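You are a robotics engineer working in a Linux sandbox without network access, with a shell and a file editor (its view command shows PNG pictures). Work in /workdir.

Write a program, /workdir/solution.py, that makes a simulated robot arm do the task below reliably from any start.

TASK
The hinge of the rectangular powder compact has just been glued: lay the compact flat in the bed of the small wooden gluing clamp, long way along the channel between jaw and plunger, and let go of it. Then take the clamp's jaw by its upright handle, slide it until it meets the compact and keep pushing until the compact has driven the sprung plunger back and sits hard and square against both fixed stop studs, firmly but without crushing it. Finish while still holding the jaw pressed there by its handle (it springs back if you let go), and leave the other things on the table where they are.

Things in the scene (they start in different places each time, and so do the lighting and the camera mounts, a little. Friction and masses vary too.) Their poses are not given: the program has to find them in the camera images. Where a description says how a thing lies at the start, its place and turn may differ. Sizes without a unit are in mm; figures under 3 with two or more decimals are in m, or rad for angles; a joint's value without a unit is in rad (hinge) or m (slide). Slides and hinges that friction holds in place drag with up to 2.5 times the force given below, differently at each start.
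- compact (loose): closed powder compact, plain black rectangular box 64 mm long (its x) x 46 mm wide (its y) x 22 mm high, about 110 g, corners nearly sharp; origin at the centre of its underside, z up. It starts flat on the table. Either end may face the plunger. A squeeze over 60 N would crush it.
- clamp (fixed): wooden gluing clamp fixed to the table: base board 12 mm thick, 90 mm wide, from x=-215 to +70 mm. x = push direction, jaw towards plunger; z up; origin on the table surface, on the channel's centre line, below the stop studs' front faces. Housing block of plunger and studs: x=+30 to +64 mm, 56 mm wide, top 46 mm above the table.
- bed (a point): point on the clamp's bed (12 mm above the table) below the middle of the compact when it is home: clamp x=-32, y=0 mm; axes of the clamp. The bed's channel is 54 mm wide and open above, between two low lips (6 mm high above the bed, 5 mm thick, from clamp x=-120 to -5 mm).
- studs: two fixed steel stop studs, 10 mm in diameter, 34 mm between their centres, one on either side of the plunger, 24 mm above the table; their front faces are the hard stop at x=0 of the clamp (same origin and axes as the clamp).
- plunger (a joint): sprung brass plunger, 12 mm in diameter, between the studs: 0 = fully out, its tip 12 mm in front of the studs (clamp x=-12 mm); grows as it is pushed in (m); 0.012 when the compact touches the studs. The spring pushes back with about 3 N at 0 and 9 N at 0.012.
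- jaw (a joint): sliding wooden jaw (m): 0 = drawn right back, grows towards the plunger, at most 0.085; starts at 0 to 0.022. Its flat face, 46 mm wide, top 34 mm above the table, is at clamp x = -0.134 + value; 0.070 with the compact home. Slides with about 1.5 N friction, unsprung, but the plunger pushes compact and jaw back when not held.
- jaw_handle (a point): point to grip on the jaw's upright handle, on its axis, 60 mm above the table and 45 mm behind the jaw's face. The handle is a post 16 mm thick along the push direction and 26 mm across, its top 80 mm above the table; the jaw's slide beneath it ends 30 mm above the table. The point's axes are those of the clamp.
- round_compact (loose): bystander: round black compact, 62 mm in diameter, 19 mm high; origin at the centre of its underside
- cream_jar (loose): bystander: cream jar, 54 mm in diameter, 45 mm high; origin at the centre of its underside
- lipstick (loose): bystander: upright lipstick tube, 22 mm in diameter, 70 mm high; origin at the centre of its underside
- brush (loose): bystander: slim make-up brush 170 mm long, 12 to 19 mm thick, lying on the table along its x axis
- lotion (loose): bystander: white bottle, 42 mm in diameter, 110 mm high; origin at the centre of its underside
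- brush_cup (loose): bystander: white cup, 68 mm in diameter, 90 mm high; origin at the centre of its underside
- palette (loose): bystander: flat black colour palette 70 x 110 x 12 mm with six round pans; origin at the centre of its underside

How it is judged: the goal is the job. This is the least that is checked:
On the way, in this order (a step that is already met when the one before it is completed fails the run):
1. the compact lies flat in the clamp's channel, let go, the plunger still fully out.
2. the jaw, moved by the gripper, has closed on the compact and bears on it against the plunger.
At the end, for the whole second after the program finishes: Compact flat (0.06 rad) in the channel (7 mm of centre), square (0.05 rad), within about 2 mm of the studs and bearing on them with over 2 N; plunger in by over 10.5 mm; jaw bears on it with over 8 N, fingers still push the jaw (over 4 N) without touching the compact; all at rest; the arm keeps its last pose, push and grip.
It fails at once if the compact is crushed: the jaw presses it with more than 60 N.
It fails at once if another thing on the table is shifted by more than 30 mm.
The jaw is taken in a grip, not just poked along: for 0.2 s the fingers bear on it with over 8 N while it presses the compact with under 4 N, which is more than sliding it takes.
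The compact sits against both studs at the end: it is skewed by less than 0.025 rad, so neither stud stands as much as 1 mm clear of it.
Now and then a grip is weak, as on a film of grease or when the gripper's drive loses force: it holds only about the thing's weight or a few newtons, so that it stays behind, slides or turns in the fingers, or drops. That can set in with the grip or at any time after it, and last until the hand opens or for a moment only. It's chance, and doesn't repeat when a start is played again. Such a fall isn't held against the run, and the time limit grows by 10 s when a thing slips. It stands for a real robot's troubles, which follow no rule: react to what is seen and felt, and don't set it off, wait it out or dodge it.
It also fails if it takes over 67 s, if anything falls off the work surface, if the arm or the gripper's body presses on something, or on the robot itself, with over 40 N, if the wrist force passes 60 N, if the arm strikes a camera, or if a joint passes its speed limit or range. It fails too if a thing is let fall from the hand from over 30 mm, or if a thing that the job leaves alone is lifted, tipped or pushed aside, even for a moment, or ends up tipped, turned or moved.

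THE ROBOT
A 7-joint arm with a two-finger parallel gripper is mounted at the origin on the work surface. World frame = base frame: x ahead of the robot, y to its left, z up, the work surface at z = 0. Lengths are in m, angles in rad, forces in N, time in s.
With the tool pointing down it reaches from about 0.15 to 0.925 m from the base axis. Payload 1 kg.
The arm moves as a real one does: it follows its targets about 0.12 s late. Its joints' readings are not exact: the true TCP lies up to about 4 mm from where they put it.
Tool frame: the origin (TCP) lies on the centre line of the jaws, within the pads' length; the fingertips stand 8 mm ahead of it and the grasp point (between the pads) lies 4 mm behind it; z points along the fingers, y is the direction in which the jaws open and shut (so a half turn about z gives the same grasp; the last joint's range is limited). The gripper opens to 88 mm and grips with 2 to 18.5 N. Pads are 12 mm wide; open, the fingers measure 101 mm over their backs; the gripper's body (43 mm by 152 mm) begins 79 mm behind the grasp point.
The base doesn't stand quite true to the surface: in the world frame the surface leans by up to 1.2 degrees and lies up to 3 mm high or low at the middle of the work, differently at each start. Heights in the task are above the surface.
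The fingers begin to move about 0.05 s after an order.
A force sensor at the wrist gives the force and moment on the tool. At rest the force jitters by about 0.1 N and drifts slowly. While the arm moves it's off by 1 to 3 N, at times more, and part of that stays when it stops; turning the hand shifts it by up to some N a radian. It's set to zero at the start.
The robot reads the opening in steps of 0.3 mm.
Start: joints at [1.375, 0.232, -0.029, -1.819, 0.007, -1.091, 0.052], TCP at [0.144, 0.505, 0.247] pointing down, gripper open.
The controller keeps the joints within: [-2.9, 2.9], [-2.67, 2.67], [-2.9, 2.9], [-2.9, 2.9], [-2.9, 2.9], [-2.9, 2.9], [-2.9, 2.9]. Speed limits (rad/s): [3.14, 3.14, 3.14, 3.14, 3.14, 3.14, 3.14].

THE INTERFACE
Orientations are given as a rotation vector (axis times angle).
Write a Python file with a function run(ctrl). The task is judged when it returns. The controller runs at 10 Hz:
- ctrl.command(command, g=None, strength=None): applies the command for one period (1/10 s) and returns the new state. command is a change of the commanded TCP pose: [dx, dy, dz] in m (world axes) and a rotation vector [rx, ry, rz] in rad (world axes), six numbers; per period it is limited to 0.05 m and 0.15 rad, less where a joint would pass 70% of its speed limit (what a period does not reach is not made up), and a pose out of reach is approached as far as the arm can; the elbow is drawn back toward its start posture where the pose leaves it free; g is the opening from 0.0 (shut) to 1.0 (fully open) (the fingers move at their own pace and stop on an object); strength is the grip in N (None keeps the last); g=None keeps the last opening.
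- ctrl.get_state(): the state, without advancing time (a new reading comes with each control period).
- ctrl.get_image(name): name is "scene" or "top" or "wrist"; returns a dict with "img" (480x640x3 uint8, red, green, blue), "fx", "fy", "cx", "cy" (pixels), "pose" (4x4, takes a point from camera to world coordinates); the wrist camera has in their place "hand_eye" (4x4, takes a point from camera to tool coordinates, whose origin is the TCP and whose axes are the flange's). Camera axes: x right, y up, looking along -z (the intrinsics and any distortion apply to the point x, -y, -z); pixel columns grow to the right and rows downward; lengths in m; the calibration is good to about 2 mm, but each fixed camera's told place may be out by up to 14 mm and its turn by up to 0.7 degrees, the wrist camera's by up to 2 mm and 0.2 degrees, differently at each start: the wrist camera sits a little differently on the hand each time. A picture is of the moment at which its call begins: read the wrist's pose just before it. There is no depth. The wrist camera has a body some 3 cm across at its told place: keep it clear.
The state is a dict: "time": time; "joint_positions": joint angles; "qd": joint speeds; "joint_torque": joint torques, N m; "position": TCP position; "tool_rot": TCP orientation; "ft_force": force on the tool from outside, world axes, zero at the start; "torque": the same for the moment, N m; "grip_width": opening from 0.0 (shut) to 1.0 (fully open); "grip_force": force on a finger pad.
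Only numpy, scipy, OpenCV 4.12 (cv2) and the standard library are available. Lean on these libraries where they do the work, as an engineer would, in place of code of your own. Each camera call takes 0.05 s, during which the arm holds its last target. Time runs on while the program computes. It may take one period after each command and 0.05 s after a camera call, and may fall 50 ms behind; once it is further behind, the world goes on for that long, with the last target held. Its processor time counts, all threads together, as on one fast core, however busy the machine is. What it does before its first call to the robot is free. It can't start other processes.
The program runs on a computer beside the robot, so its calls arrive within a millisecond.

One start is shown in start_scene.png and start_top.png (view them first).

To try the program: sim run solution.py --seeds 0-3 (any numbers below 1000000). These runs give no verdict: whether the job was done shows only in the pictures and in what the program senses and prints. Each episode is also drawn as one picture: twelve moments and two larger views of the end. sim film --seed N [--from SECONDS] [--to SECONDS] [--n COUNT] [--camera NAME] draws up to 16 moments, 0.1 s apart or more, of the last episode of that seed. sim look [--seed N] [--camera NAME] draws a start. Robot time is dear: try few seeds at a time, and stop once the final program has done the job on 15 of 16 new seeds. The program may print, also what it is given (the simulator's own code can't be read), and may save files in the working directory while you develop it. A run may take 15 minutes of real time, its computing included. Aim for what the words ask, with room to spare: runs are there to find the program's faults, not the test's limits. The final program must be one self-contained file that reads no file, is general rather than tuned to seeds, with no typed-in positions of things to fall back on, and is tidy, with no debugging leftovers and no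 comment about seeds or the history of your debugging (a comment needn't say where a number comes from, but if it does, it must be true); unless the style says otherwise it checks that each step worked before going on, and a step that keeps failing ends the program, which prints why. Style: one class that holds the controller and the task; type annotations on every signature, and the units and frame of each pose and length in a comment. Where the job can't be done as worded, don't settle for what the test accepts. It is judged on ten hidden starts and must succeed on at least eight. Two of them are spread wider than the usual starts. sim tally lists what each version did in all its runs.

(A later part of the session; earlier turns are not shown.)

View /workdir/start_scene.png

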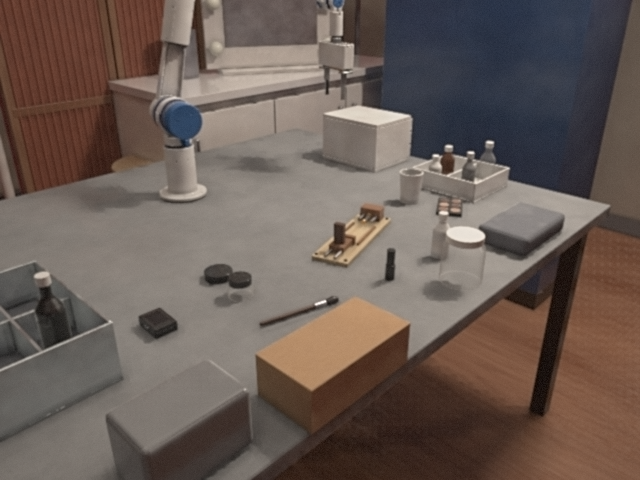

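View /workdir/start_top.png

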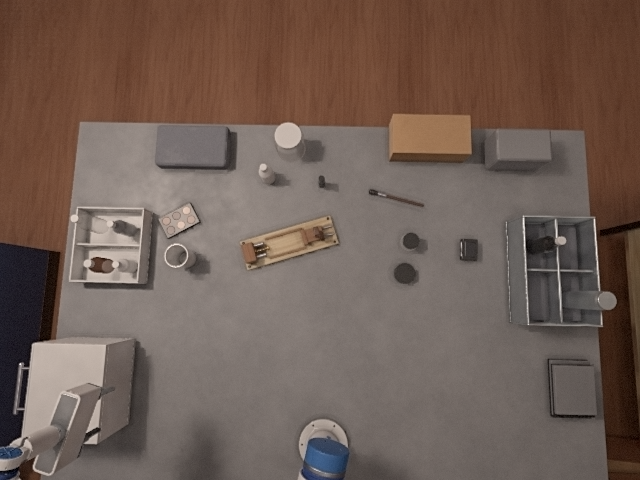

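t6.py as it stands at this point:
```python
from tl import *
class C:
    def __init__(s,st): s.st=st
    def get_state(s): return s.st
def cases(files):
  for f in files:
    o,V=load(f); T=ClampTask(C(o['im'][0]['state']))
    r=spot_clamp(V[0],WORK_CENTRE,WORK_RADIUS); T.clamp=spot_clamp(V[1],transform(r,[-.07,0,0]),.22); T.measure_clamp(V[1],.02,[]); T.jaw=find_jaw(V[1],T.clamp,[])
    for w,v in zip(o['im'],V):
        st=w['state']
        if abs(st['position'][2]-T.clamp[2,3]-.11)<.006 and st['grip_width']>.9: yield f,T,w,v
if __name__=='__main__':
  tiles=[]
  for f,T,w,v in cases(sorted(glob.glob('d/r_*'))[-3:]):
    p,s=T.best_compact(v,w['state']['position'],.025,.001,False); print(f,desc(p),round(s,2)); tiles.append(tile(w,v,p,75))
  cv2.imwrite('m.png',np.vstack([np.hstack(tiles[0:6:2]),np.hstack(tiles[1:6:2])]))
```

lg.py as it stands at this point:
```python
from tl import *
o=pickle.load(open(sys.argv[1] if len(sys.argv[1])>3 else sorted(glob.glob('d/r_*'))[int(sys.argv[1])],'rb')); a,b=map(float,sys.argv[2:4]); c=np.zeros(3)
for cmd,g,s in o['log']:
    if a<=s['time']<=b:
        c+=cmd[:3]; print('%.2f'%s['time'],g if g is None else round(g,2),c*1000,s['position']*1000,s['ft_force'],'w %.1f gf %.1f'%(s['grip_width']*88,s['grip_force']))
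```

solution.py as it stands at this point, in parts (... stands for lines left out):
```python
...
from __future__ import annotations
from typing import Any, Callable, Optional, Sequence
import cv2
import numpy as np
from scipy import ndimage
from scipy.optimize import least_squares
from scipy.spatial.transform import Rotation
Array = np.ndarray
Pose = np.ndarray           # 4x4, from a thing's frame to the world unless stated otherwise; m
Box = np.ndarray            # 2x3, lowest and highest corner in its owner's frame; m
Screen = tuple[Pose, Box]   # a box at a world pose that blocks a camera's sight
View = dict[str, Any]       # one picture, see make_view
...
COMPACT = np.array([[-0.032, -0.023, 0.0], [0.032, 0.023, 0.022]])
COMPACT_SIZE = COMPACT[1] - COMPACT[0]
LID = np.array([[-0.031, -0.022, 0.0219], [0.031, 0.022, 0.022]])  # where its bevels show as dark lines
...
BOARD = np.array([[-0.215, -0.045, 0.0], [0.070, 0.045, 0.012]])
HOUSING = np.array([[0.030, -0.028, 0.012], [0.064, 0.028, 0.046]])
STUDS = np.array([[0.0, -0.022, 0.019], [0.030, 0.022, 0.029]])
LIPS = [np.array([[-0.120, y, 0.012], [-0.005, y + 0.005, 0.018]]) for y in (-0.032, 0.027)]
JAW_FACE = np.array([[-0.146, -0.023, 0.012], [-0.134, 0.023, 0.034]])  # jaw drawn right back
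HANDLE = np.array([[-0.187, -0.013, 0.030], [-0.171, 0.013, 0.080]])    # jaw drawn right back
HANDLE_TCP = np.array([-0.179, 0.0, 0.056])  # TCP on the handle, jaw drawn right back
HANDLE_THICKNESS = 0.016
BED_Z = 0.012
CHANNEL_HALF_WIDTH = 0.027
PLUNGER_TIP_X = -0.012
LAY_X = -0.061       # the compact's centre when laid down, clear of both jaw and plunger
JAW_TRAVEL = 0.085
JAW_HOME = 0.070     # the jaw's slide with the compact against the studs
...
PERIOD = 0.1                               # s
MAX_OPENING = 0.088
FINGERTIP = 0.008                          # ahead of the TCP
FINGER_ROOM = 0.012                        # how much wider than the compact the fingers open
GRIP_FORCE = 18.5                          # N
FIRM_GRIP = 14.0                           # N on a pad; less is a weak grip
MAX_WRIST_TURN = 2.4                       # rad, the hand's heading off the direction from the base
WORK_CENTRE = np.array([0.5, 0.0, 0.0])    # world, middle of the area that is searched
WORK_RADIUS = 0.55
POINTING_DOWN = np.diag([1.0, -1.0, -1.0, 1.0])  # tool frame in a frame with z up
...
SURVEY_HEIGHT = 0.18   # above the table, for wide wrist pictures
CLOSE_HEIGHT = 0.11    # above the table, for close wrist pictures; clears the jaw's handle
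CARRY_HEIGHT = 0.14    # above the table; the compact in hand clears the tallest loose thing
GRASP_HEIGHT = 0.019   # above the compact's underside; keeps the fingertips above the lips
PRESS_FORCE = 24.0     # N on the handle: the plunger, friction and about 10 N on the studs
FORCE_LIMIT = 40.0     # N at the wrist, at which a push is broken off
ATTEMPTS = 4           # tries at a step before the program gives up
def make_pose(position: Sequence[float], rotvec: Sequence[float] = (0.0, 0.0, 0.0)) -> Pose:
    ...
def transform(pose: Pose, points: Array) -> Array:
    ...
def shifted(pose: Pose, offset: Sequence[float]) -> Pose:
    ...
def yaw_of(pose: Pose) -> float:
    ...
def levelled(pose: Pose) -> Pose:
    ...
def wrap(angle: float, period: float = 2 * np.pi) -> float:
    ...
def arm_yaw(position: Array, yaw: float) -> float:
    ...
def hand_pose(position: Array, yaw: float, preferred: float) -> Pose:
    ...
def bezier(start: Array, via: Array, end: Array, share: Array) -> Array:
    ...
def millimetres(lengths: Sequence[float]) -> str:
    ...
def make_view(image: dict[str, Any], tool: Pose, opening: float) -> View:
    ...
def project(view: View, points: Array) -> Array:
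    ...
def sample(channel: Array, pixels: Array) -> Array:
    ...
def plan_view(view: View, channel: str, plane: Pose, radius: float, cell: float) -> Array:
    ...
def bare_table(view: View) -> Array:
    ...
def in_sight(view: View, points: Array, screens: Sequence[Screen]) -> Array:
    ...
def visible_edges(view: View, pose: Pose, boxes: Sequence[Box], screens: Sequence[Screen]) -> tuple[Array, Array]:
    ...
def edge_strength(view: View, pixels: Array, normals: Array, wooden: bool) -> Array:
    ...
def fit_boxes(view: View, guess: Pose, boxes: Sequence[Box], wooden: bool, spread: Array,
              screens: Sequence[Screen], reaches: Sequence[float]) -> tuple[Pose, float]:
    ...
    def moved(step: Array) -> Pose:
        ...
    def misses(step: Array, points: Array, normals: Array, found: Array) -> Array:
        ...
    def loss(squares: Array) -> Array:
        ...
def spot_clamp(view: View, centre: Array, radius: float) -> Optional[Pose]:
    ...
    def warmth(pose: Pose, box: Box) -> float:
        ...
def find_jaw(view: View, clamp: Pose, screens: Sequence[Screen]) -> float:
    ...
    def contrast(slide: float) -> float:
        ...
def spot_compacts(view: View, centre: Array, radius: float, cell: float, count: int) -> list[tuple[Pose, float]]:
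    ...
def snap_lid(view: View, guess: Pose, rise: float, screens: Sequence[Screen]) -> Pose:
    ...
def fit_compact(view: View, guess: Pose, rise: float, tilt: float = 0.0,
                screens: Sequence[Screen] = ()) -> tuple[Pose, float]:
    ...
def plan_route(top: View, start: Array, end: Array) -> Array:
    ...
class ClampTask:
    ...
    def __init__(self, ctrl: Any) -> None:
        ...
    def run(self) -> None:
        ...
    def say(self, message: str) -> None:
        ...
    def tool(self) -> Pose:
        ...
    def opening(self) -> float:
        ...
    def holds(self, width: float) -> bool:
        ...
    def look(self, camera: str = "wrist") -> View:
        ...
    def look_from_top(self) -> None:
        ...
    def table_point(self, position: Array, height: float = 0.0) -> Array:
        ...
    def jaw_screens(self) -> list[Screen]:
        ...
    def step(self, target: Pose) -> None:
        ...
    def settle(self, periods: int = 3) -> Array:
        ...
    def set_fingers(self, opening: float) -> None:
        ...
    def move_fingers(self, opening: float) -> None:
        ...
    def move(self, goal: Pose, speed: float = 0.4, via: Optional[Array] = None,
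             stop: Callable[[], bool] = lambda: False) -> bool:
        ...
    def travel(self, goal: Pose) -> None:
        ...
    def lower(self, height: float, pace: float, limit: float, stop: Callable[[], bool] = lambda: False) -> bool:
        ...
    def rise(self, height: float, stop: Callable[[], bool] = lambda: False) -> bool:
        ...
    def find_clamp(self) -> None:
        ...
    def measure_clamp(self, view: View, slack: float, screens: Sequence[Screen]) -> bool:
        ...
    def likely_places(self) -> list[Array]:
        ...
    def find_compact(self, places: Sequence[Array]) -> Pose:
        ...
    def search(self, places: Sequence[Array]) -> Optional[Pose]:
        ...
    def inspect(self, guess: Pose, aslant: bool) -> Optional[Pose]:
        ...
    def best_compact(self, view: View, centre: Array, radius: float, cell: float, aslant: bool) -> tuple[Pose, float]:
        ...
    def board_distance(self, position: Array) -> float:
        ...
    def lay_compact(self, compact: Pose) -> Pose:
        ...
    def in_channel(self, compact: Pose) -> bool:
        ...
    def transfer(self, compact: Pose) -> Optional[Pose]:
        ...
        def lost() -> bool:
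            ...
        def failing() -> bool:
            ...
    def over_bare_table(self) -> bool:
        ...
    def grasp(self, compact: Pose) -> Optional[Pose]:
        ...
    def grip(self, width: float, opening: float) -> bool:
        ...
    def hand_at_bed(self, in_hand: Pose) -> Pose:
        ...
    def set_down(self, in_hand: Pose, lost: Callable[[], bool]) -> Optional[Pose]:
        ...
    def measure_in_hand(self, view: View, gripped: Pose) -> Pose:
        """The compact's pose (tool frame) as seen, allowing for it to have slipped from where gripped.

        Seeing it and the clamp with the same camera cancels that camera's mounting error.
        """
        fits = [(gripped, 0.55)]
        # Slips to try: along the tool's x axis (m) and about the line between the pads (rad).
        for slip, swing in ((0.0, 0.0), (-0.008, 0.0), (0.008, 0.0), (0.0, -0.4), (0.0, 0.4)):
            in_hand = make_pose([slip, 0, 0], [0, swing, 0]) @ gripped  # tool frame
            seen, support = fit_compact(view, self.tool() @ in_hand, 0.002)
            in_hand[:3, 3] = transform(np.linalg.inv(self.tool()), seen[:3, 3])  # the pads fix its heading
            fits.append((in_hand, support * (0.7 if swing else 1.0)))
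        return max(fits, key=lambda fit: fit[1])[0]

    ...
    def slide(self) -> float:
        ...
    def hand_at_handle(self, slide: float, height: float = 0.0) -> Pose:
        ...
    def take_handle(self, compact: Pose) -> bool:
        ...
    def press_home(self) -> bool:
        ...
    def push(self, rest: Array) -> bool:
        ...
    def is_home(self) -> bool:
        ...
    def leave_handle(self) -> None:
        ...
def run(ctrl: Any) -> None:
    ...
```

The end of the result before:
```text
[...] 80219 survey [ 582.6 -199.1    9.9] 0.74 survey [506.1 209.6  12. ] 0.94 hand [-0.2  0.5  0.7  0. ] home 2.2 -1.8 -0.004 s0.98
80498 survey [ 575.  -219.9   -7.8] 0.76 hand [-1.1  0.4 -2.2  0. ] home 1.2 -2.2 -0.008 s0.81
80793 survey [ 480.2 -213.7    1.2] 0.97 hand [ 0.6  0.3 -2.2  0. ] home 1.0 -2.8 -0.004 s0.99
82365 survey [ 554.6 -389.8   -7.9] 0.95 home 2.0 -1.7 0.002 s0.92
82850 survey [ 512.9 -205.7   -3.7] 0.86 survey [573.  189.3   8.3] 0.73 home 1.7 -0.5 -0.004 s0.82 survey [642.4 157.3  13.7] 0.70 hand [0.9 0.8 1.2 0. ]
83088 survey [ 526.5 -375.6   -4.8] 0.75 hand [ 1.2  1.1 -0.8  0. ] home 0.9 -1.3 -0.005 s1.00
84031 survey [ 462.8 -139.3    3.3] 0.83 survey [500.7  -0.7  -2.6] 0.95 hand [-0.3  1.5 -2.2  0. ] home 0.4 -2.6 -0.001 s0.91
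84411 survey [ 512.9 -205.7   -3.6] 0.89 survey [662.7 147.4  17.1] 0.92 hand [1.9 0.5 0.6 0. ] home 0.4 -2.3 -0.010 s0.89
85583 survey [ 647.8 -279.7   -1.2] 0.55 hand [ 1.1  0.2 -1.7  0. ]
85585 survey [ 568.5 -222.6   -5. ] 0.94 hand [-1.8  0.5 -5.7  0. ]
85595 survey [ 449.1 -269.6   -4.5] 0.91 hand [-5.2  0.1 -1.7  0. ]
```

```bash
cd /workdir; python3 - <<'E'
from t6 import *
for f in sorted(glob.glob('d/r_*'))[-5:]:
    o,V=load(f)
    for w,v in zip(o['im'],V):
        if 43<w['state']['grip_width']*88<48:
            g=POINTING_DOWN@make_pose([0,0,-.019]); T=ClampTask(C(w['state']))
            print(f[-9:-4],[(a,round(fit_compact(v,T.tool()@make_pose([0,0,0],[0,a,0])@g,.002)[1],2)) for a in (-.55,-.3,0,.1,.2,.25,.3,.35,.4,.55)])
E
python3 lg.py d/r_17992185585.pkl 9.5 16 | awk 'NR%3==0'
```

```text
84031 [(-0.55, 0.56), (-0.3, 0.61), (0, 0.98), (0.1, 0.76), (0.2, 0.73), (0.25, 0.61), (0.3, 0.7), (0.35, 0.67), (0.4, 0.62), (0.55, 0.45)]
84411 [(-0.55, 0.5), (-0.3, 0.59), (0, 0.69), (0.1, 0.82), (0.2, 0.73), (0.25, 0.75), (0.3, 0.76), (0.35, 0.65), (0.4, 0.62), (0.55, 0.42)]
85583 [(-0.55, 0.4), (-0.3, 0.54), (0, 0.97), (0.1, 0.8), (0.2, 0.78), (0.25, 0.84), (0.3, 0.7), (0.35, 0.67), (0.4, 0.66), (0.55, 0.45)]
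85585 [(-0.55, 0.24), (-0.3, 0.38), (0, 0.57), (0.1, 0.94), (0.2, 0.75), (0.25, 0.81), (0.3, 0.64), (0.35, 0.6), (0.4, 0.61), (0.55, 0.33)]
85595 [(-0.55, 0.45), (-0.3, 0.57), (0, 0.99), (0.1, 0.84), (0.2, 0.83), (0.25, 0.73), (0.3, 0.63), (0.35, 0.61), (0.4, 0.58), (0.55, 0.5)]
9.71 None [ 0.   0.  -3.6] [ 566.1 -219.8    9.6] [ 0.5  0.3 -0.1] w 57.9 gf 0.0
10.01 None [ 0.   0.  -7.2] [ 566.1 -219.8    6. ] [ 0.7 -0.1  0.2] w 57.9 gf 0.1
10.31 None [ 0.   0.  -6.1] [ 566.2 -219.8    5.8] [-3.4  2.  10.8] w 57.9 gf 5.3
10.61 None [0.  0.  4.9] [ 564.6 -219.3   10.9] [ 0.2  0.  -0.1] w 57.9 gf 0.0
10.91 None [0.  0.  4.9] [ 565.7 -219.5   16.3] [ 0.3  0.1 -0.7] w 45.6 gf 18.5
11.21 None [0.  0.  4.9] [ 565.8 -219.6   16.4] [ 0.3  0.1 -0.7] w 45.6 gf 18.5
11.51 None [ 0.  0. 32.] [ 565.5 -219.8   29.1] [ 0.4  0.7 -1.1] w 45.6 gf 18.5
11.81 None [ 0. -0. 86.] [ 566.4 -219.9   77.5] [ 0.4  0.2 -1.2] w 45.6 gf 18.5
12.11 None [  0.    0.  126.5] [ 566.7 -220.   127.3] [ 0.3 -0.4 -0.7] w 45.6 gf 18.5
12.41 None [  3.9   7.1 130.1] [ 567.  -217.9  141.7] [ 0.3 -0.  -0.6] w 45.6 gf 18.5
12.71 None [ 21.9  40.9 130.1] [ 580.3 -193.8  142.7] [ 0.4 -0.  -0.4] w 45.9 gf 9.0
13.01 None [ 49.2  96.4 130.1] [ 604.5 -146.   142.6] [ 0.1  0.  -1.5] w 45.6 gf 18.5
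13.31 None [ 78.4 167.2 130.1] [633.9 -80.4 142.6] [ 0.6 -1.1 -0.2] w 45.6 gf 18.5
13.61 None [100.2 246.6 130.1] [659.6  -3.5 142.6] [ 1.  -1.2 -1.1] w 45.6 gf 18.5
13.91 None [ 99.  325.5 130.1] [669.   77.3 142.4] [ 0.2 -0.1 -1.7] w 45.6 gf 18.5
14.21 None [ 59.4 378.4 130.1] [644.4 144.4 141.3] [ 0.6  0.4 -1. ] w 45.6 gf 18.5
14.51 None [ 15.2 393.9 130.1] [597.2 172.2 141.7] [-0.3 -0.2 -0.5] w 45.6 gf 18.5
14.81 None [ -2.4 396.2 130.1] [567.6 176.4 142. ] [-0.6 -0.  -0.8] w 45.6 gf 18.5
15.11 None [ -2.4 396.2 100.5] [564.9 176.1 129.3] [-0.4  0.4 -0.4] w 45.6 gf 18.5
15.41 None [ -2.4 396.2  59.2] [563.4 176.3  83.8] [ 0.1  0.5 -1.5] w 45.6 gf 18.5
15.71 None [ -2.4 396.2  55. ] [563.8 176.3  67.1] [ 0.1  0.  -0.8] w 45.6 gf 18.5
```

```bash
cd /workdir; python3 - <<'E'
s=open('solution.py').read()
def rep(a,b):
    global s
    assert a in s,a
    s=s.replace(a,b)
rep('''        # Slips to try: along the tool's x axis (m) and about the line between the pads (rad).
        for slip, swing in ((0.0, 0.0), (-0.008, 0.0), (0.008, 0.0), (0.0, -0.4), (0.0, 0.4)):
''','''        slips = (0.0, -0.008, 0.008)                         # m, along the tool's x axis
        swings = (-0.12, 0.12, -0.25, 0.25, -0.42, 0.42)     # rad, about the line between the pads
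        for slip, swing in [(slip, 0.0) for slip in slips] + [(0.0, swing) for swing in swings]:
''')
rep("support * (0.7 if swing else 1.0)","support * (1 - 0.7 * abs(swing))")
open('solution.py','w').write(s)
E
awk 'length>120{print FILENAME": "FNR": "length}' solution.py; python3 -m pyflakes solution.py 2>&1 | head; sim run solution.py --seeds 2000-2003 | grep -v drawn; sim run solution.py --seeds 2004-2007 | grep -v drawn
```

```text
seed 2000: ran (33.48 s, 0.63 s of it while the program computed)
  peaks (forces smoothed over 0.04 s; joint_speed as a share of its limit): {'wrist_N': 24.33, 'joint_speed': 0.34}
  printed:
    [  3.1 s] clamp at 617.2, 96.9, 2.1 mm, heading 1.56 rad
    [  7.6 s] compact at 605.3, -215.8, 6.9 mm, 89% of its outline seen
    [ 12.8 s] poor grip: 45.9 mm at 3.4 N
    [ 13.7 s] poor grip: 45.9 mm at 7.5 N
    [ 22.6 s] compact at 617.1, 35.8, 12.6 mm, 55% of its outline seen
    [ 22.6 s] the compact lies in the channel, at clamp (x, y) = -60.8, -0.5 mm
    [ 32.0 s] pushing with 23.9 N
    [ 32.0 s] jaw at 70.3 mm; compact seen (x, y) = 2.2, -1.5 mm off home, skewed -0.003 rad
    [ 32.2 s] the compact is held against the studs
seed 2001: ran (31.97 s, 0.47 s of it while the program computed)
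  peaks (forces smoothed over 0.04 s; joint_speed as a share of its limit): {'wrist_N': 22.7, 'joint_speed': 0.38}
  printed:
    [  2.8 s] clamp at 636.9, 275.9, -6.7 mm, heading 1.93 rad
    [  7.6 s] compact at 569.3, -114.2, -0.3 mm, 93% of its outline seen
    [ 21.0 s] compact at 656.8, 218.8, 3.4 mm, 78% of its outline seen
    [ 21.0 s] the compact lies in the channel, at clamp (x, y) = -60.1, 1.3 mm
    [ 30.5 s] pushing with 22.3 N
    [ 30.5 s] jaw at 68.3 mm; compact seen (x, y) = 1.5, 1.6 mm off home, skewed -0.008 rad
    [ 30.7 s] the compact is held against the studs
seed 2002: ran (29.71 s, 0.41 s of it while the program computed)
  peaks (forces smoothed over 0.04 s; joint_speed as a share of its limit): {'wrist_N': 24.85, 'joint_speed': 0.3}
  printed:
    [  2.5 s] clamp at 494.5, 178.8, 2.5 mm, heading 1.28 rad
    [  5.6 s] compact at 375.4, -290.6, 3.1 mm, 87% of its outline seen
    [ 19.3 s] compact at 475.3, 116.3, 13.1 mm, 95% of its outline seen
    [ 19.3 s] the compact lies in the channel, at clamp (x, y) = -65.2, 0.6 mm
    [ 28.3 s] pushing with 24.6 N
    [ 28.3 s] jaw at 69.1 mm; compact seen (x, y) = -0.5, -2.6 mm off home, skewed 0.000 rad
    [ 28.4 s] the compact is held against the studs
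seed 2003: ran (29.07 s, 0.57 s of it while the program computed)
  peaks (forces smoothed over 0.04 s; joint_speed as a share of its limit): {'wrist_N': 24.81, 'joint_speed': 0.44}
  printed:
    [  2.5 s] clamp at 502.2, 235.1, -6.1 mm, heading 1.96 rad
    [  5.5 s] compact at 648.2, -173.6, -2.7 mm, 100% of its outline seen
    [ 18.8 s] compact at 527.4, 178.9, 4.3 mm, 70% of its outline seen
    [ 18.8 s] the compact lies in the channel, at clamp (x, y) = -61.3, -2.3 mm
    [ 27.6 s] pushing with 24.5 N
    [ 27.6 s] jaw at 68.8 mm; compact seen (x, y) = 0.9, -1.6 mm off home, skewed -0.004 rad
    [ 27.8 s] the compact is held against the studs
4 run
seed 2004: ran (32.87 s, 0.47 s of it while the program computed)
  peaks (forces smoothed over 0.04 s; joint_speed as a share of its limit): {'wrist_N': 22.91, 'joint_speed': 0.41}
  printed:
    [  2.8 s] clamp at 469.8, 78.6, 2.1 mm, heading 1.69 rad
    [  8.9 s] compact at 484.1, -425.3, -1.4 mm, 98% of its outline seen
    [ 22.8 s] compact at 476.9, 17.3, 11.3 mm, 83% of its outline seen
    [ 22.8 s] the compact lies in the channel, at clamp (x, y) = -61.3, 0.2 mm
    [ 31.4 s] pushing with 22.6 N
    [ 31.4 s] jaw at 68.9 mm; compact seen (x, y) = 1.9, -0.2 mm off home, skewed -0.005 rad
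    [ 31.6 s] the compact is held against the studs
seed 2005: ran (35.84 s, 0.44 s of it while the program computed)
  peaks (forces smoothed over 0.04 s; joint_speed as a share of its limit): {'wrist_N': 22.7, 'joint_speed': 0.41}
  printed:
    [  2.4 s] clamp at 506.8, 284.7, 1.1 mm, heading 1.88 rad
    [  8.3 s] compact at 538.4, -354.7, 2.5 mm, 87% of its outline seen
    [ 24.9 s] compact at 527.1, 225.3, 11.3 mm, 97% of its outline seen
    [ 24.9 s] the compact lies in the channel, at clamp (x, y) = -62.0, -1.6 mm
    [ 34.4 s] pushing with 22.5 N
    [ 34.4 s] jaw at 71.4 mm; compact seen (x, y) = 2.1, -3.4 mm off home, skewed -0.000 rad
    [ 34.5 s] the compact is held against the studs
seed 2006: ran (30.09 s, 0.49 s of it while the program computed)
  peaks (forces smoothed over 0.04 s; joint_speed as a share of its limit): {'wrist_N': 24.9, 'joint_speed': 0.32}
  printed:
    [  2.6 s] clamp at 511.5, 210.3, -3.2 mm, heading 1.45 rad
    [  5.8 s] compact at 636.8, -144.3, -3.0 mm, 95% of its outline seen
    [ 19.3 s] compact at 503.9, 149.6, 6.1 mm, 100% of its outline seen
    [ 19.3 s] the compact lies in the channel, at clamp (x, y) = -60.8, 0.1 mm
    [ 28.6 s] pushing with 23.9 N
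    [ 28.6 s] jaw at 68.5 mm; compact seen (x, y) = 1.5, -0.6 mm off home, skewed -0.003 rad
    [ 28.8 s] the compact is held against the studs
seed 2007: ran (30.39 s, 0.49 s of it while the program computed)
  peaks (forces smoothed over 0.04 s; joint_speed as a share of its limit): {'wrist_N': 23.04, 'joint_speed': 0.38}
  printed:
    [  3.0 s] clamp at 545.7, 93.1, -0.3 mm, heading 1.69 rad
    [  6.6 s] compact at 572.3, -264.0, -3.2 mm, 100% of its outline seen
    [ 19.7 s] compact at 553.4, 31.7, 9.8 mm, 98% of its outline seen
    [ 19.7 s] the compact lies in the channel, at clamp (x, y) = -61.6, -0.9 mm
    [ 28.9 s] pushing with 22.5 N
    [ 28.9 s] jaw at 71.4 mm; compact seen (x, y) = 1.1, -2.3 mm off home, skewed -0.004 rad
    [ 29.1 s] the compact is held against the studs
4 run
```

```bash
cd /workdir; sim run solution.py --seeds 2008-2011 | grep -v drawn; sim run solution.py --seeds 2012-2015 | grep -v drawn; ls pics | grep _20[01]
```

```text
seed 2008: ran (28.56 s, 0.56 s of it while the program computed)
  peaks (forces smoothed over 0.04 s; joint_speed as a share of its limit): {'wrist_N': 24.7, 'joint_speed': 0.3}
  printed:
    [  2.8 s] clamp at 506.0, 93.3, 0.5 mm, heading 1.17 rad
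    [  5.6 s] compact at 685.3, -133.4, -5.7 mm, 99% of its outline seen
    [ 18.0 s] compact at 481.6, 36.3, 10.7 mm, 100% of its outline seen
    [ 18.0 s] the compact lies in the channel, at clamp (x, y) = -61.6, -0.1 mm
    [ 27.1 s] pushing with 23.9 N
    [ 27.1 s] jaw at 69.7 mm; compact seen (x, y) = 1.5, -0.6 mm off home, skewed -0.000 rad
    [ 27.3 s] the compact is held against the studs
seed 2009: ran (31.36 s, 0.36 s of it while the program computed)
  peaks (forces smoothed over 0.04 s; joint_speed as a share of its limit): {'wrist_N': 24.33, 'joint_speed': 0.34}
  printed:
    [  2.5 s] clamp at 504.3, 198.3, 2.9 mm, heading 1.50 rad
    [  6.4 s] compact at 579.3, -418.3, -5.0 mm, 100% of its outline seen
    [ 20.7 s] compact at 498.0, 137.6, 13.0 mm, 76% of its outline seen
    [ 20.7 s] the compact lies in the channel, at clamp (x, y) = -60.7, 2.1 mm
    [ 29.9 s] pushing with 23.8 N
    [ 29.9 s] jaw at 69.9 mm; compact seen (x, y) = 1.4, -0.9 mm off home, skewed -0.003 rad
    [ 30.1 s] the compact is held against the studs
seed 2010: ran (32.32 s, 0.42 s of it while the program computed)
  peaks (forces smoothed over 0.04 s; joint_speed as a share of its limit): {'wrist_N': 24.58, 'joint_speed': 0.34}
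  printed:
    [  2.5 s] clamp at 575.7, 259.4, -2.9 mm, heading 1.35 rad
    [  7.4 s] compact at 588.8, -287.5, -4.8 mm, 97% of its outline seen
    [ 21.8 s] compact at 565.4, 200.4, 7.8 mm, 89% of its outline seen
    [ 21.8 s] the compact lies in the channel, at clamp (x, y) = -59.3, -2.6 mm
    [ 30.9 s] pushing with 24.3 N
    [ 30.9 s] jaw at 69.8 mm; compact seen (x, y) = 1.6, -3.3 mm off home, skewed -0.012 rad
    [ 31.0 s] the compact is held against the studs
seed 2011: ran (29.66 s, 0.46 s of it while the program computed)
  peaks (forces smoothed over 0.04 s; joint_speed as a share of its limit): {'wrist_N': 24.89, 'joint_speed': 0.33}
  printed:
    [  2.6 s] clamp at 543.0, 230.5, 0.9 mm, heading 1.35 rad
    [  5.8 s] compact at 518.0, -110.1, -2.8 mm, 100% of its outline seen
    [ 19.1 s] compact at 527.8, 171.5, 11.4 mm, 70% of its outline seen
    [ 19.1 s] the compact lies in the channel, at clamp (x, y) = -60.6, 1.8 mm
    [ 28.2 s] pushing with 24.3 N
    [ 28.2 s] jaw at 70.9 mm; compact seen (x, y) = 2.6, -1.1 mm off home, skewed -0.002 rad
    [ 28.4 s] the compact is held against the studs
4 run
seed 2012: ran (32.42 s, 0.42 s of it while the program computed)
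  peaks (forces smoothed over 0.04 s; joint_speed as a share of its limit): {'wrist_N': 24.73, 'joint_speed': 0.33}
  printed:
    [  2.4 s] clamp at 485.0, 240.7, -1.3 mm, heading 1.39 rad
    [  7.4 s] compact at 438.8, -396.3, 4.0 mm, 100% of its outline seen
    [ 22.1 s] compact at 476.0, 180.7, 8.8 mm, 75% of its outline seen
    [ 22.1 s] the compact lies in the channel, at clamp (x, y) = -60.5, -2.2 mm
    [ 31.0 s] pushing with 24.3 N
    [ 31.0 s] jaw at 69.7 mm; compact seen (x, y) = 0.8, -2.0 mm off home, skewed -0.001 rad
    [ 31.1 s] the compact is held against the studs
seed 2013: ran (29.52 s, 0.53 s of it while the program computed)
  peaks (forces smoothed over 0.04 s; joint_speed as a share of its limit): {'wrist_N': 24.2, 'joint_speed': 0.42}
  printed:
    [  3.1 s] clamp at 569.9, 74.9, 0.6 mm, heading 1.91 rad
    [  6.8 s] compact at 520.9, -181.1, 2.1 mm, 94% of its outline seen
    [ 19.0 s] compact at 590.2, 16.7, 13.1 mm, 100% of its outline seen
    [ 19.0 s] the compact lies in the channel, at clamp (x, y) = -61.4, -0.2 mm
    [ 28.1 s] pushing with 23.9 N
    [ 28.1 s] jaw at 70.5 mm; compact seen (x, y) = 1.6, -1.3 mm off home, skewed -0.003 rad
    [ 28.2 s] the compact is held against the studs
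seed 2014: ran (29.53 s, 0.53 s of it while the program computed)
  peaks (forces smoothed over 0.04 s; joint_speed as a share of its limit): {'wrist_N': 23.72, 'joint_speed': 0.35}
  printed:
    [  2.8 s] clamp at 568.5, 173.6, 0.1 mm, heading 1.58 rad
    [  5.9 s] compact at 573.9, -144.4, -8.0 mm, 88% of its outline seen
    [ 18.6 s] compact at 570.8, 112.9, 9.8 mm, 70% of its outline seen
    [ 18.6 s] the compact lies in the channel, at clamp (x, y) = -60.4, -2.0 mm
    [ 28.1 s] pushing with 23.1 N
    [ 28.1 s] jaw at 70.5 mm; compact seen (x, y) = 1.4, -0.9 mm off home, skewed -0.005 rad
    [ 28.2 s] the compact is held against the studs
seed 2015: ran (29.17 s, 0.57 s of it while the program computed)
  peaks (forces smoothed over 0.04 s; joint_speed as a share of its limit): {'wrist_N': 22.75, 'joint_speed': 0.38}
  printed:
    [  3.2 s] clamp at 637.9, 144.4, -3.6 mm, heading 1.93 rad
    [  6.0 s] compact at 607.0, -101.3, -1.0 mm, 86% of its outline seen
    [ 18.1 s] compact at 657.5, 86.2, 5.9 mm, 67% of its outline seen
    [ 18.1 s] the compact lies in the channel, at clamp (x, y) = -61.1, 1.8 mm
    [ 27.7 s] pushing with 22.6 N
    [ 27.7 s] jaw at 68.8 mm; compact seen (x, y) = 3.0, -0.6 mm off home, skewed -0.000 rad
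    [ 27.9 s] the compact is held against the studs
4 run
film_39_2000.png
film_39_2001.png
film_39_2002.png
film_39_2003.png
film_43_2004.png
film_43_2005.png
film_43_2006.png
film_43_2007.png
film_47_2008.png
film_47_2009.png
film_47_2010.png
film_47_2011.png
film_51_2012.png
film_51_2013.png
film_51_2014.png
film_51_2015.png
```

```bash
cd /workdir; for s in $(seq 2000 2015); do f=$(sim look --seed $s --camera top | awk '{print $2}'); cp $f /tmp/s$s.png; done; python3 - <<'E'
import cv2,glob,numpy as np
W=[];D=[]
for s in range(2000,2016):
    f=cv2.imread(glob.glob(f'pics/film_*_{s}.png')[0]); h=f.shape[0]-450
    W.append(cv2.putText(cv2.convertScaleAbs(f[h+150:h+390,0:480],alpha=1.3),str(s),(5,20),0,.6,(0,255,255),2))
    e=cv2.cvtColor(f[h:,600:1200],cv2.COLOR_BGR2GRAY); a=cv2.cvtColor(cv2.resize(cv2.imread(f'/tmp/s{s}.png'),(600,450),interpolation=cv2.INTER_AREA),cv2.COLOR_BGR2GRAY)
    D.append(cv2.resize(np.dstack([e,e,a])[110:310,110:490],None,fx=1.26,fy=1.26))
for n,T in (('m',W),('m1',D)): cv2.imwrite(n+'.png',np.vstack([np.hstack(T[i:i+4]) for i in range(0,16,4)]))
E
sim tally | tail -12; head -75 solution.py
```

View /workdir/m.png

View /workdir/m1.png

```text
version 7, f_a.py: 1 runs, on seeds 1; peak wrist force 24 N, highest fall 53 mm, largest shift of a thing to be left alone 0 mm
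version 8, f_b.py: 1 runs, on seeds 2; peak wrist force 26 N, highest fall 45 mm, largest shift of a thing to be left alone 0 mm
version 9, f_c.py: 1 runs, on seeds 3; peak wrist force 24 N, highest fall 0 mm, largest shift of a thing to be left alone 0 mm
version 10, f_d.py: 1 runs, on seeds 4; peak wrist force 22 N, highest fall 0 mm, largest shift of a thing to be left alone 0 mm
version 11, f_e.py: 1 runs, on seeds 5; peak wrist force 23 N, highest fall 0 mm, largest shift of a thing to be left alone 0 mm
version 12, f_f.py: 1 runs, on seeds 7; peak wrist force 24 N, highest fall 82 mm, largest shift of a thing to be left alone 0 mm
version 13, f_g.py: 1 runs, on seeds 8; peak wrist force 25 N, highest fall 0 mm, largest shift of a thing to be left alone 0 mm
version 14, f_g.py: 1 runs, on seeds 1; peak wrist force 24 N, highest fall 0 mm, largest shift of a thing to be left alone 0 mm
version 15, f_f.py: 1 runs, on seeds 7; peak wrist force 26 N, highest fall 71 mm, largest shift of a thing to be left alone 0 mm
version 16, solution.py: 8 runs, on seeds 1000-1007; peak wrist force 25 N, highest fall 0 mm, largest shift of a thing to be left alone 0 mm
version 17, dev.py: 3 runs, on seeds 1000,1005-1006; peak wrist force 13 N, highest fall 0 mm, largest shift of a thing to be left alone 0 mm
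version 18, solution.py as it stands: 16 runs, on seeds 2000-2015; peak wrist force 25 N, highest fall 0 mm, largest shift of a thing to be left alone 0 mm
"""Lay the powder compact in the gluing clamp and press it home with the clamp's jaw.

The top camera finds things roughly, the wrist camera fits box models to their edges, and the
wrist force sensor ends the set-down and governs the push. Lengths are in m, angles in rad and
forces in N. The world frame is the robot's base frame.
"""
from __future__ import annotations

from typing import Any, Callable, Optional, Sequence

import cv2
import numpy as np
from scipy import ndimage
from scipy.optimize import least_squares
from scipy.spatial.transform import Rotation

Array = np.ndarray
Pose = np.ndarray           # 4x4, from a thing's frame to the world unless stated otherwise; m
Box = np.ndarray            # 2x3, lowest and highest corner in its owner's frame; m
Screen = tuple[Pose, Box]   # a box at a world pose that blocks a camera's sight
View = dict[str, Any]       # one picture, see make_view

# Compact frame: origin at the centre of its underside, x along it, z up; m.
COMPACT = np.array([[-0.032, -0.023, 0.0], [0.032, 0.023, 0.022]])
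COMPACT_SIZE = COMPACT[1] - COMPACT[0]
LID = np.array([[-0.031, -0.022, 0.0219], [0.031, 0.022, 0.022]])  # where its bevels show as dark lines

# Clamp frame: origin on the table below the studs' faces, x the push direction, z up; m.
BOARD = np.array([[-0.215, -0.045, 0.0], [0.070, 0.045, 0.012]])
HOUSING = np.array([[0.030, -0.028, 0.012], [0.064, 0.028, 0.046]])
STUDS = np.array([[0.0, -0.022, 0.019], [0.030, 0.022, 0.029]])
LIPS = [np.array([[-0.120, y, 0.012], [-0.005, y + 0.005, 0.018]]) for y in (-0.032, 0.027)]
JAW_FACE = np.array([[-0.146, -0.023, 0.012], [-0.134, 0.023, 0.034]])  # jaw drawn right back
HANDLE = np.array([[-0.187, -0.013, 0.030], [-0.171, 0.013, 0.080]])    # jaw drawn right back
HANDLE_TCP = np.array([-0.179, 0.0, 0.056])  # TCP on the handle, jaw drawn right back
HANDLE_THICKNESS = 0.016
BED_Z = 0.012
CHANNEL_HALF_WIDTH = 0.027
PLUNGER_TIP_X = -0.012
LAY_X = -0.061       # the compact's centre when laid down, clear of both jaw and plunger
JAW_TRAVEL = 0.085
JAW_HOME = 0.070     # the jaw's slide with the compact against the studs

# Robot; m unless stated otherwise.
PERIOD = 0.1                               # s
MAX_OPENING = 0.088
FINGERTIP = 0.008                          # ahead of the TCP
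FINGER_ROOM = 0.012                        # how much wider than the compact the fingers open
GRIP_FORCE = 18.5                          # N
FIRM_GRIP = 14.0                           # N on a pad; less is a weak grip
MAX_WRIST_TURN = 2.4                       # rad, the hand's heading off the direction from the base
WORK_CENTRE = np.array([0.5, 0.0, 0.0])    # world, middle of the area that is searched
WORK_RADIUS = 0.55
POINTING_DOWN = np.diag([1.0, -1.0, -1.0, 1.0])  # tool frame in a frame with z up

# Heights of the TCP; m.
SURVEY_HEIGHT = 0.18   # above the table, for wide wrist pictures
CLOSE_HEIGHT = 0.11    # above the table, for close wrist pictures; clears the jaw's handle
CARRY_HEIGHT = 0.14    # above the table; the compact in hand clears the tallest loose thing
GRASP_HEIGHT = 0.019   # above the compact's underside; keeps the fingertips above the lips

PRESS_FORCE = 24.0     # N on the handle: the plunger, friction and about 10 N on the studs
FORCE_LIMIT = 40.0     # N at the wrist, at which a push is broken off
ATTEMPTS = 4           # tries at a step before the program gives up


# ---------------------------------------------------------------- geometry

def make_pose(position: Sequence[float], rotvec: Sequence[float] = (0.0, 0.0, 0.0)) -> Pose:
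    """Pose from a position (m) and a rotation vector (rad), both in the parent frame."""
    pose = np.eye(4)
    pose[:3, :3] = Rotation.from_rotvec(rotvec).as_matrix()
    pose[:3, 3] = position
    return pose
```

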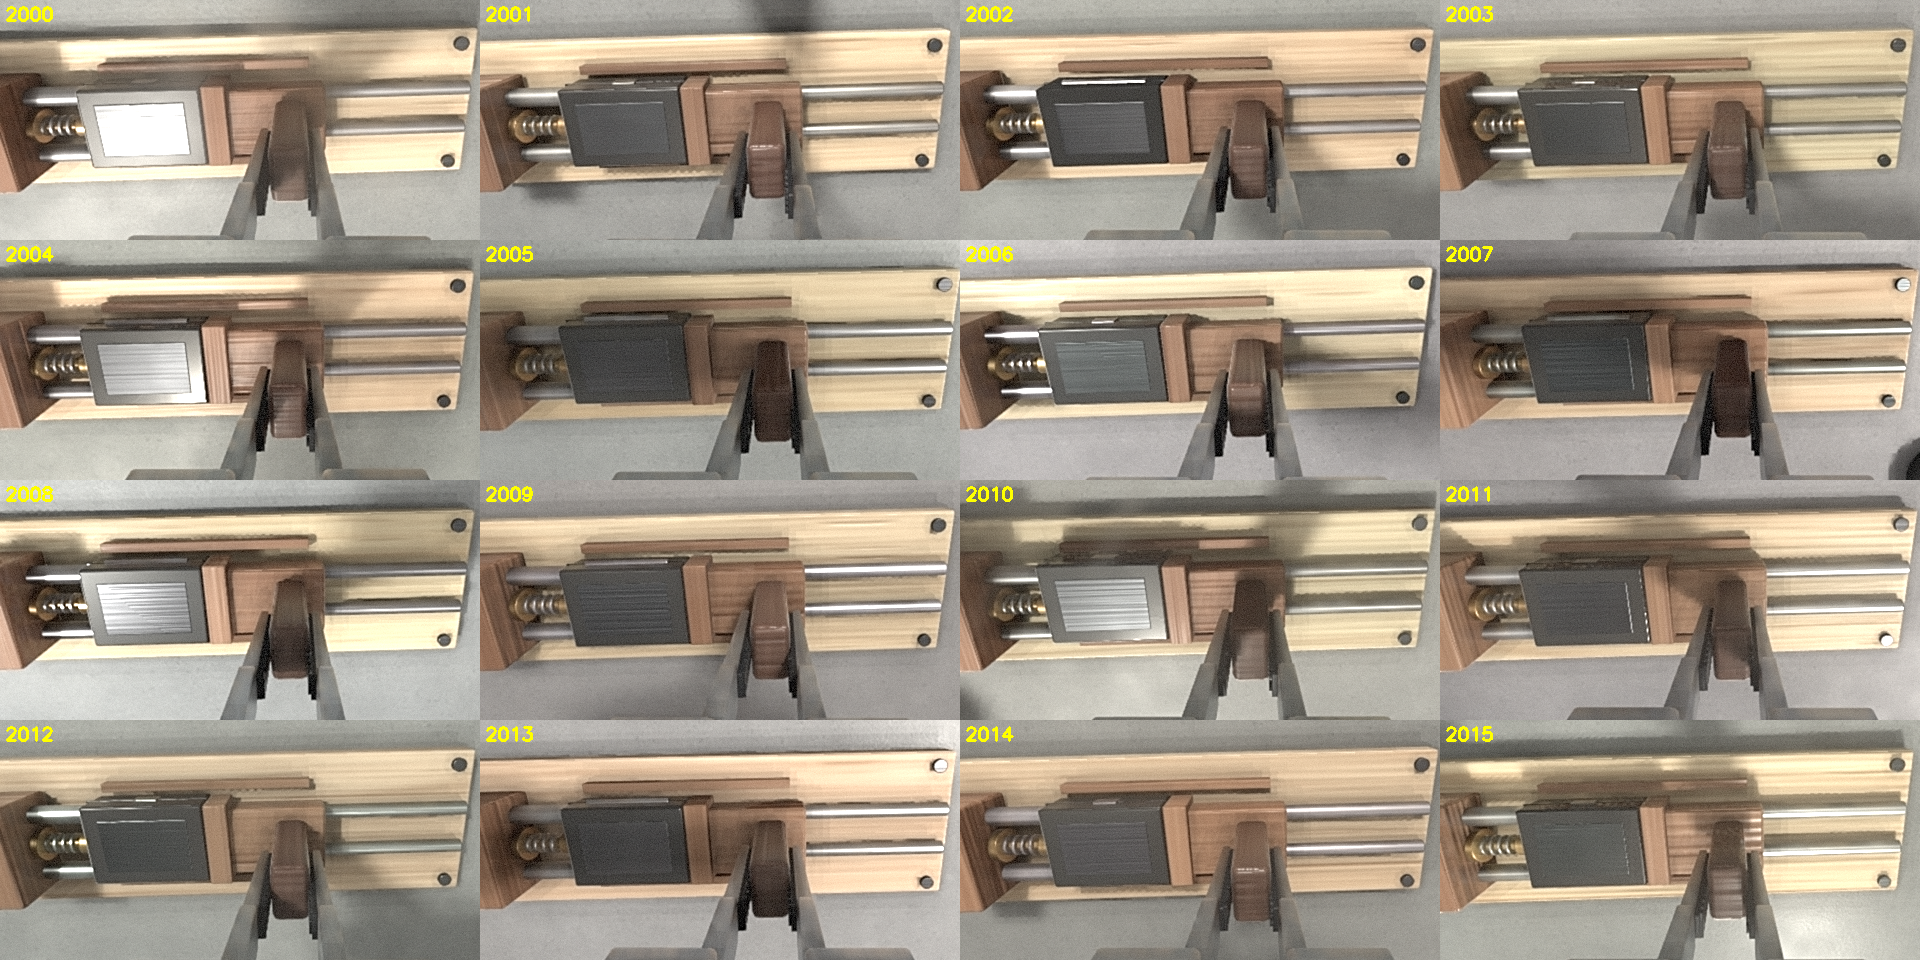

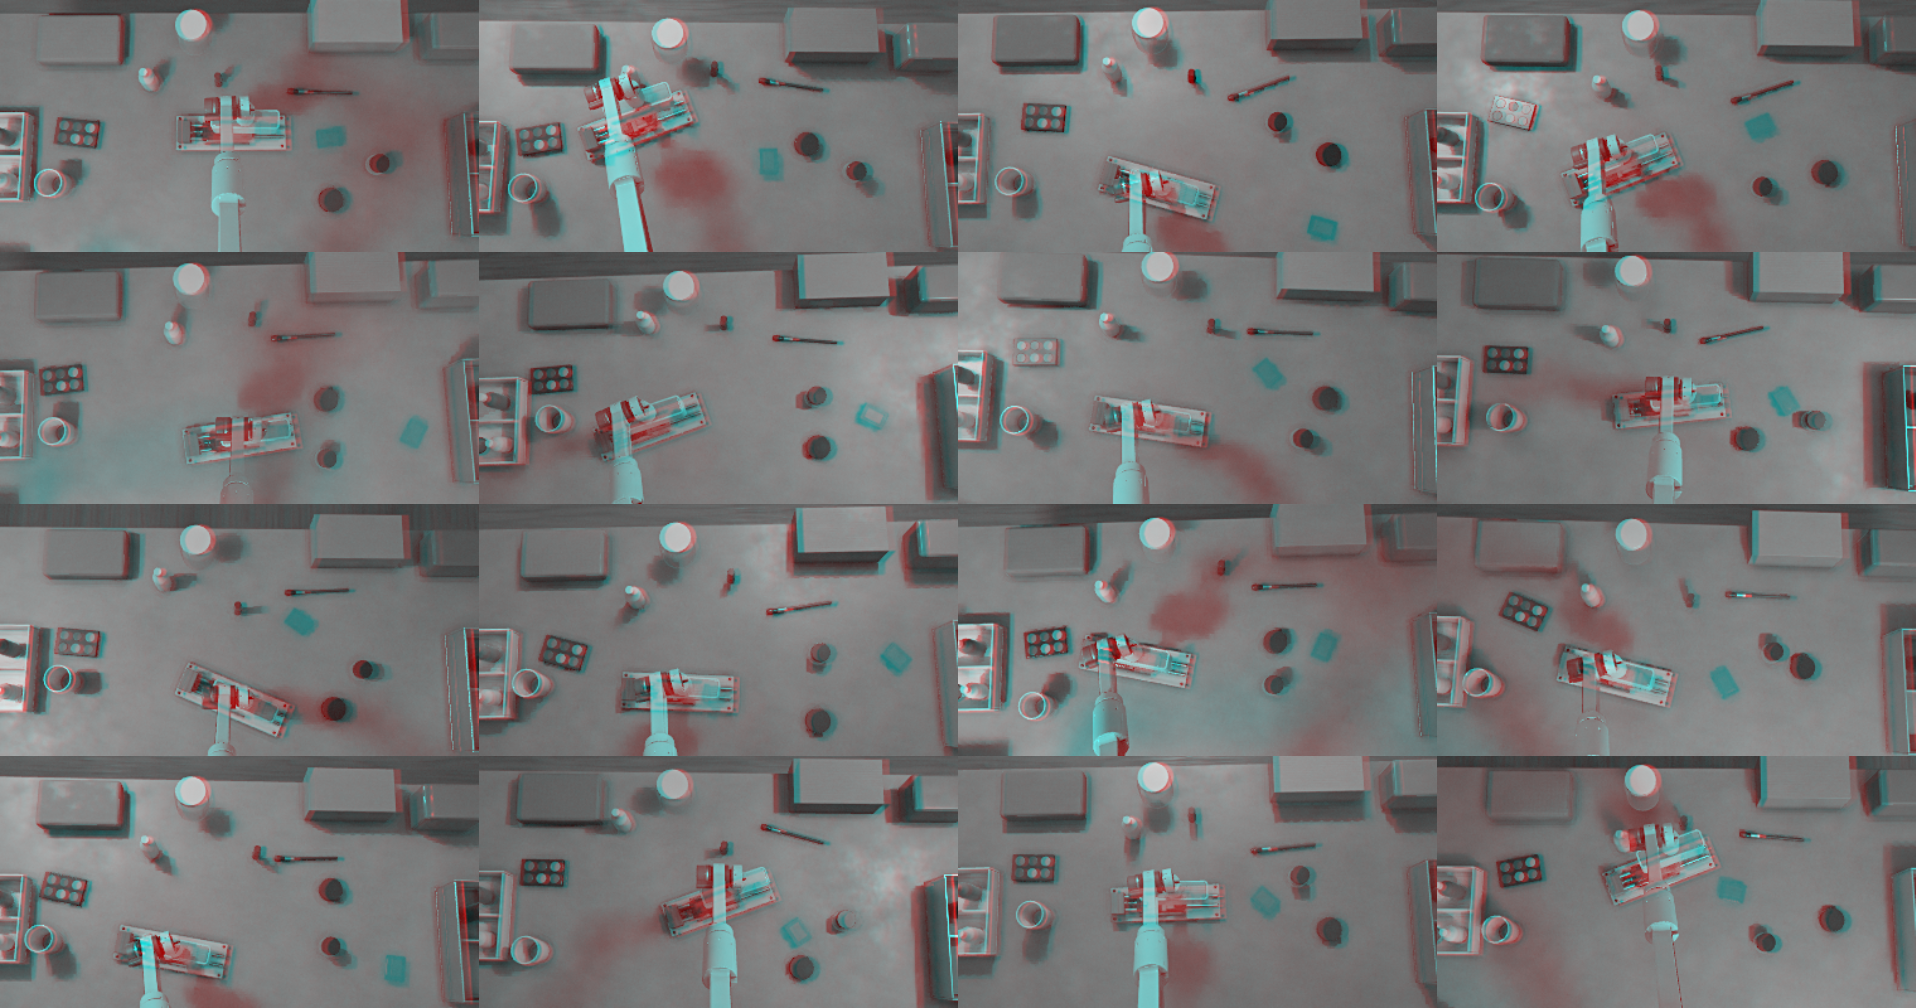

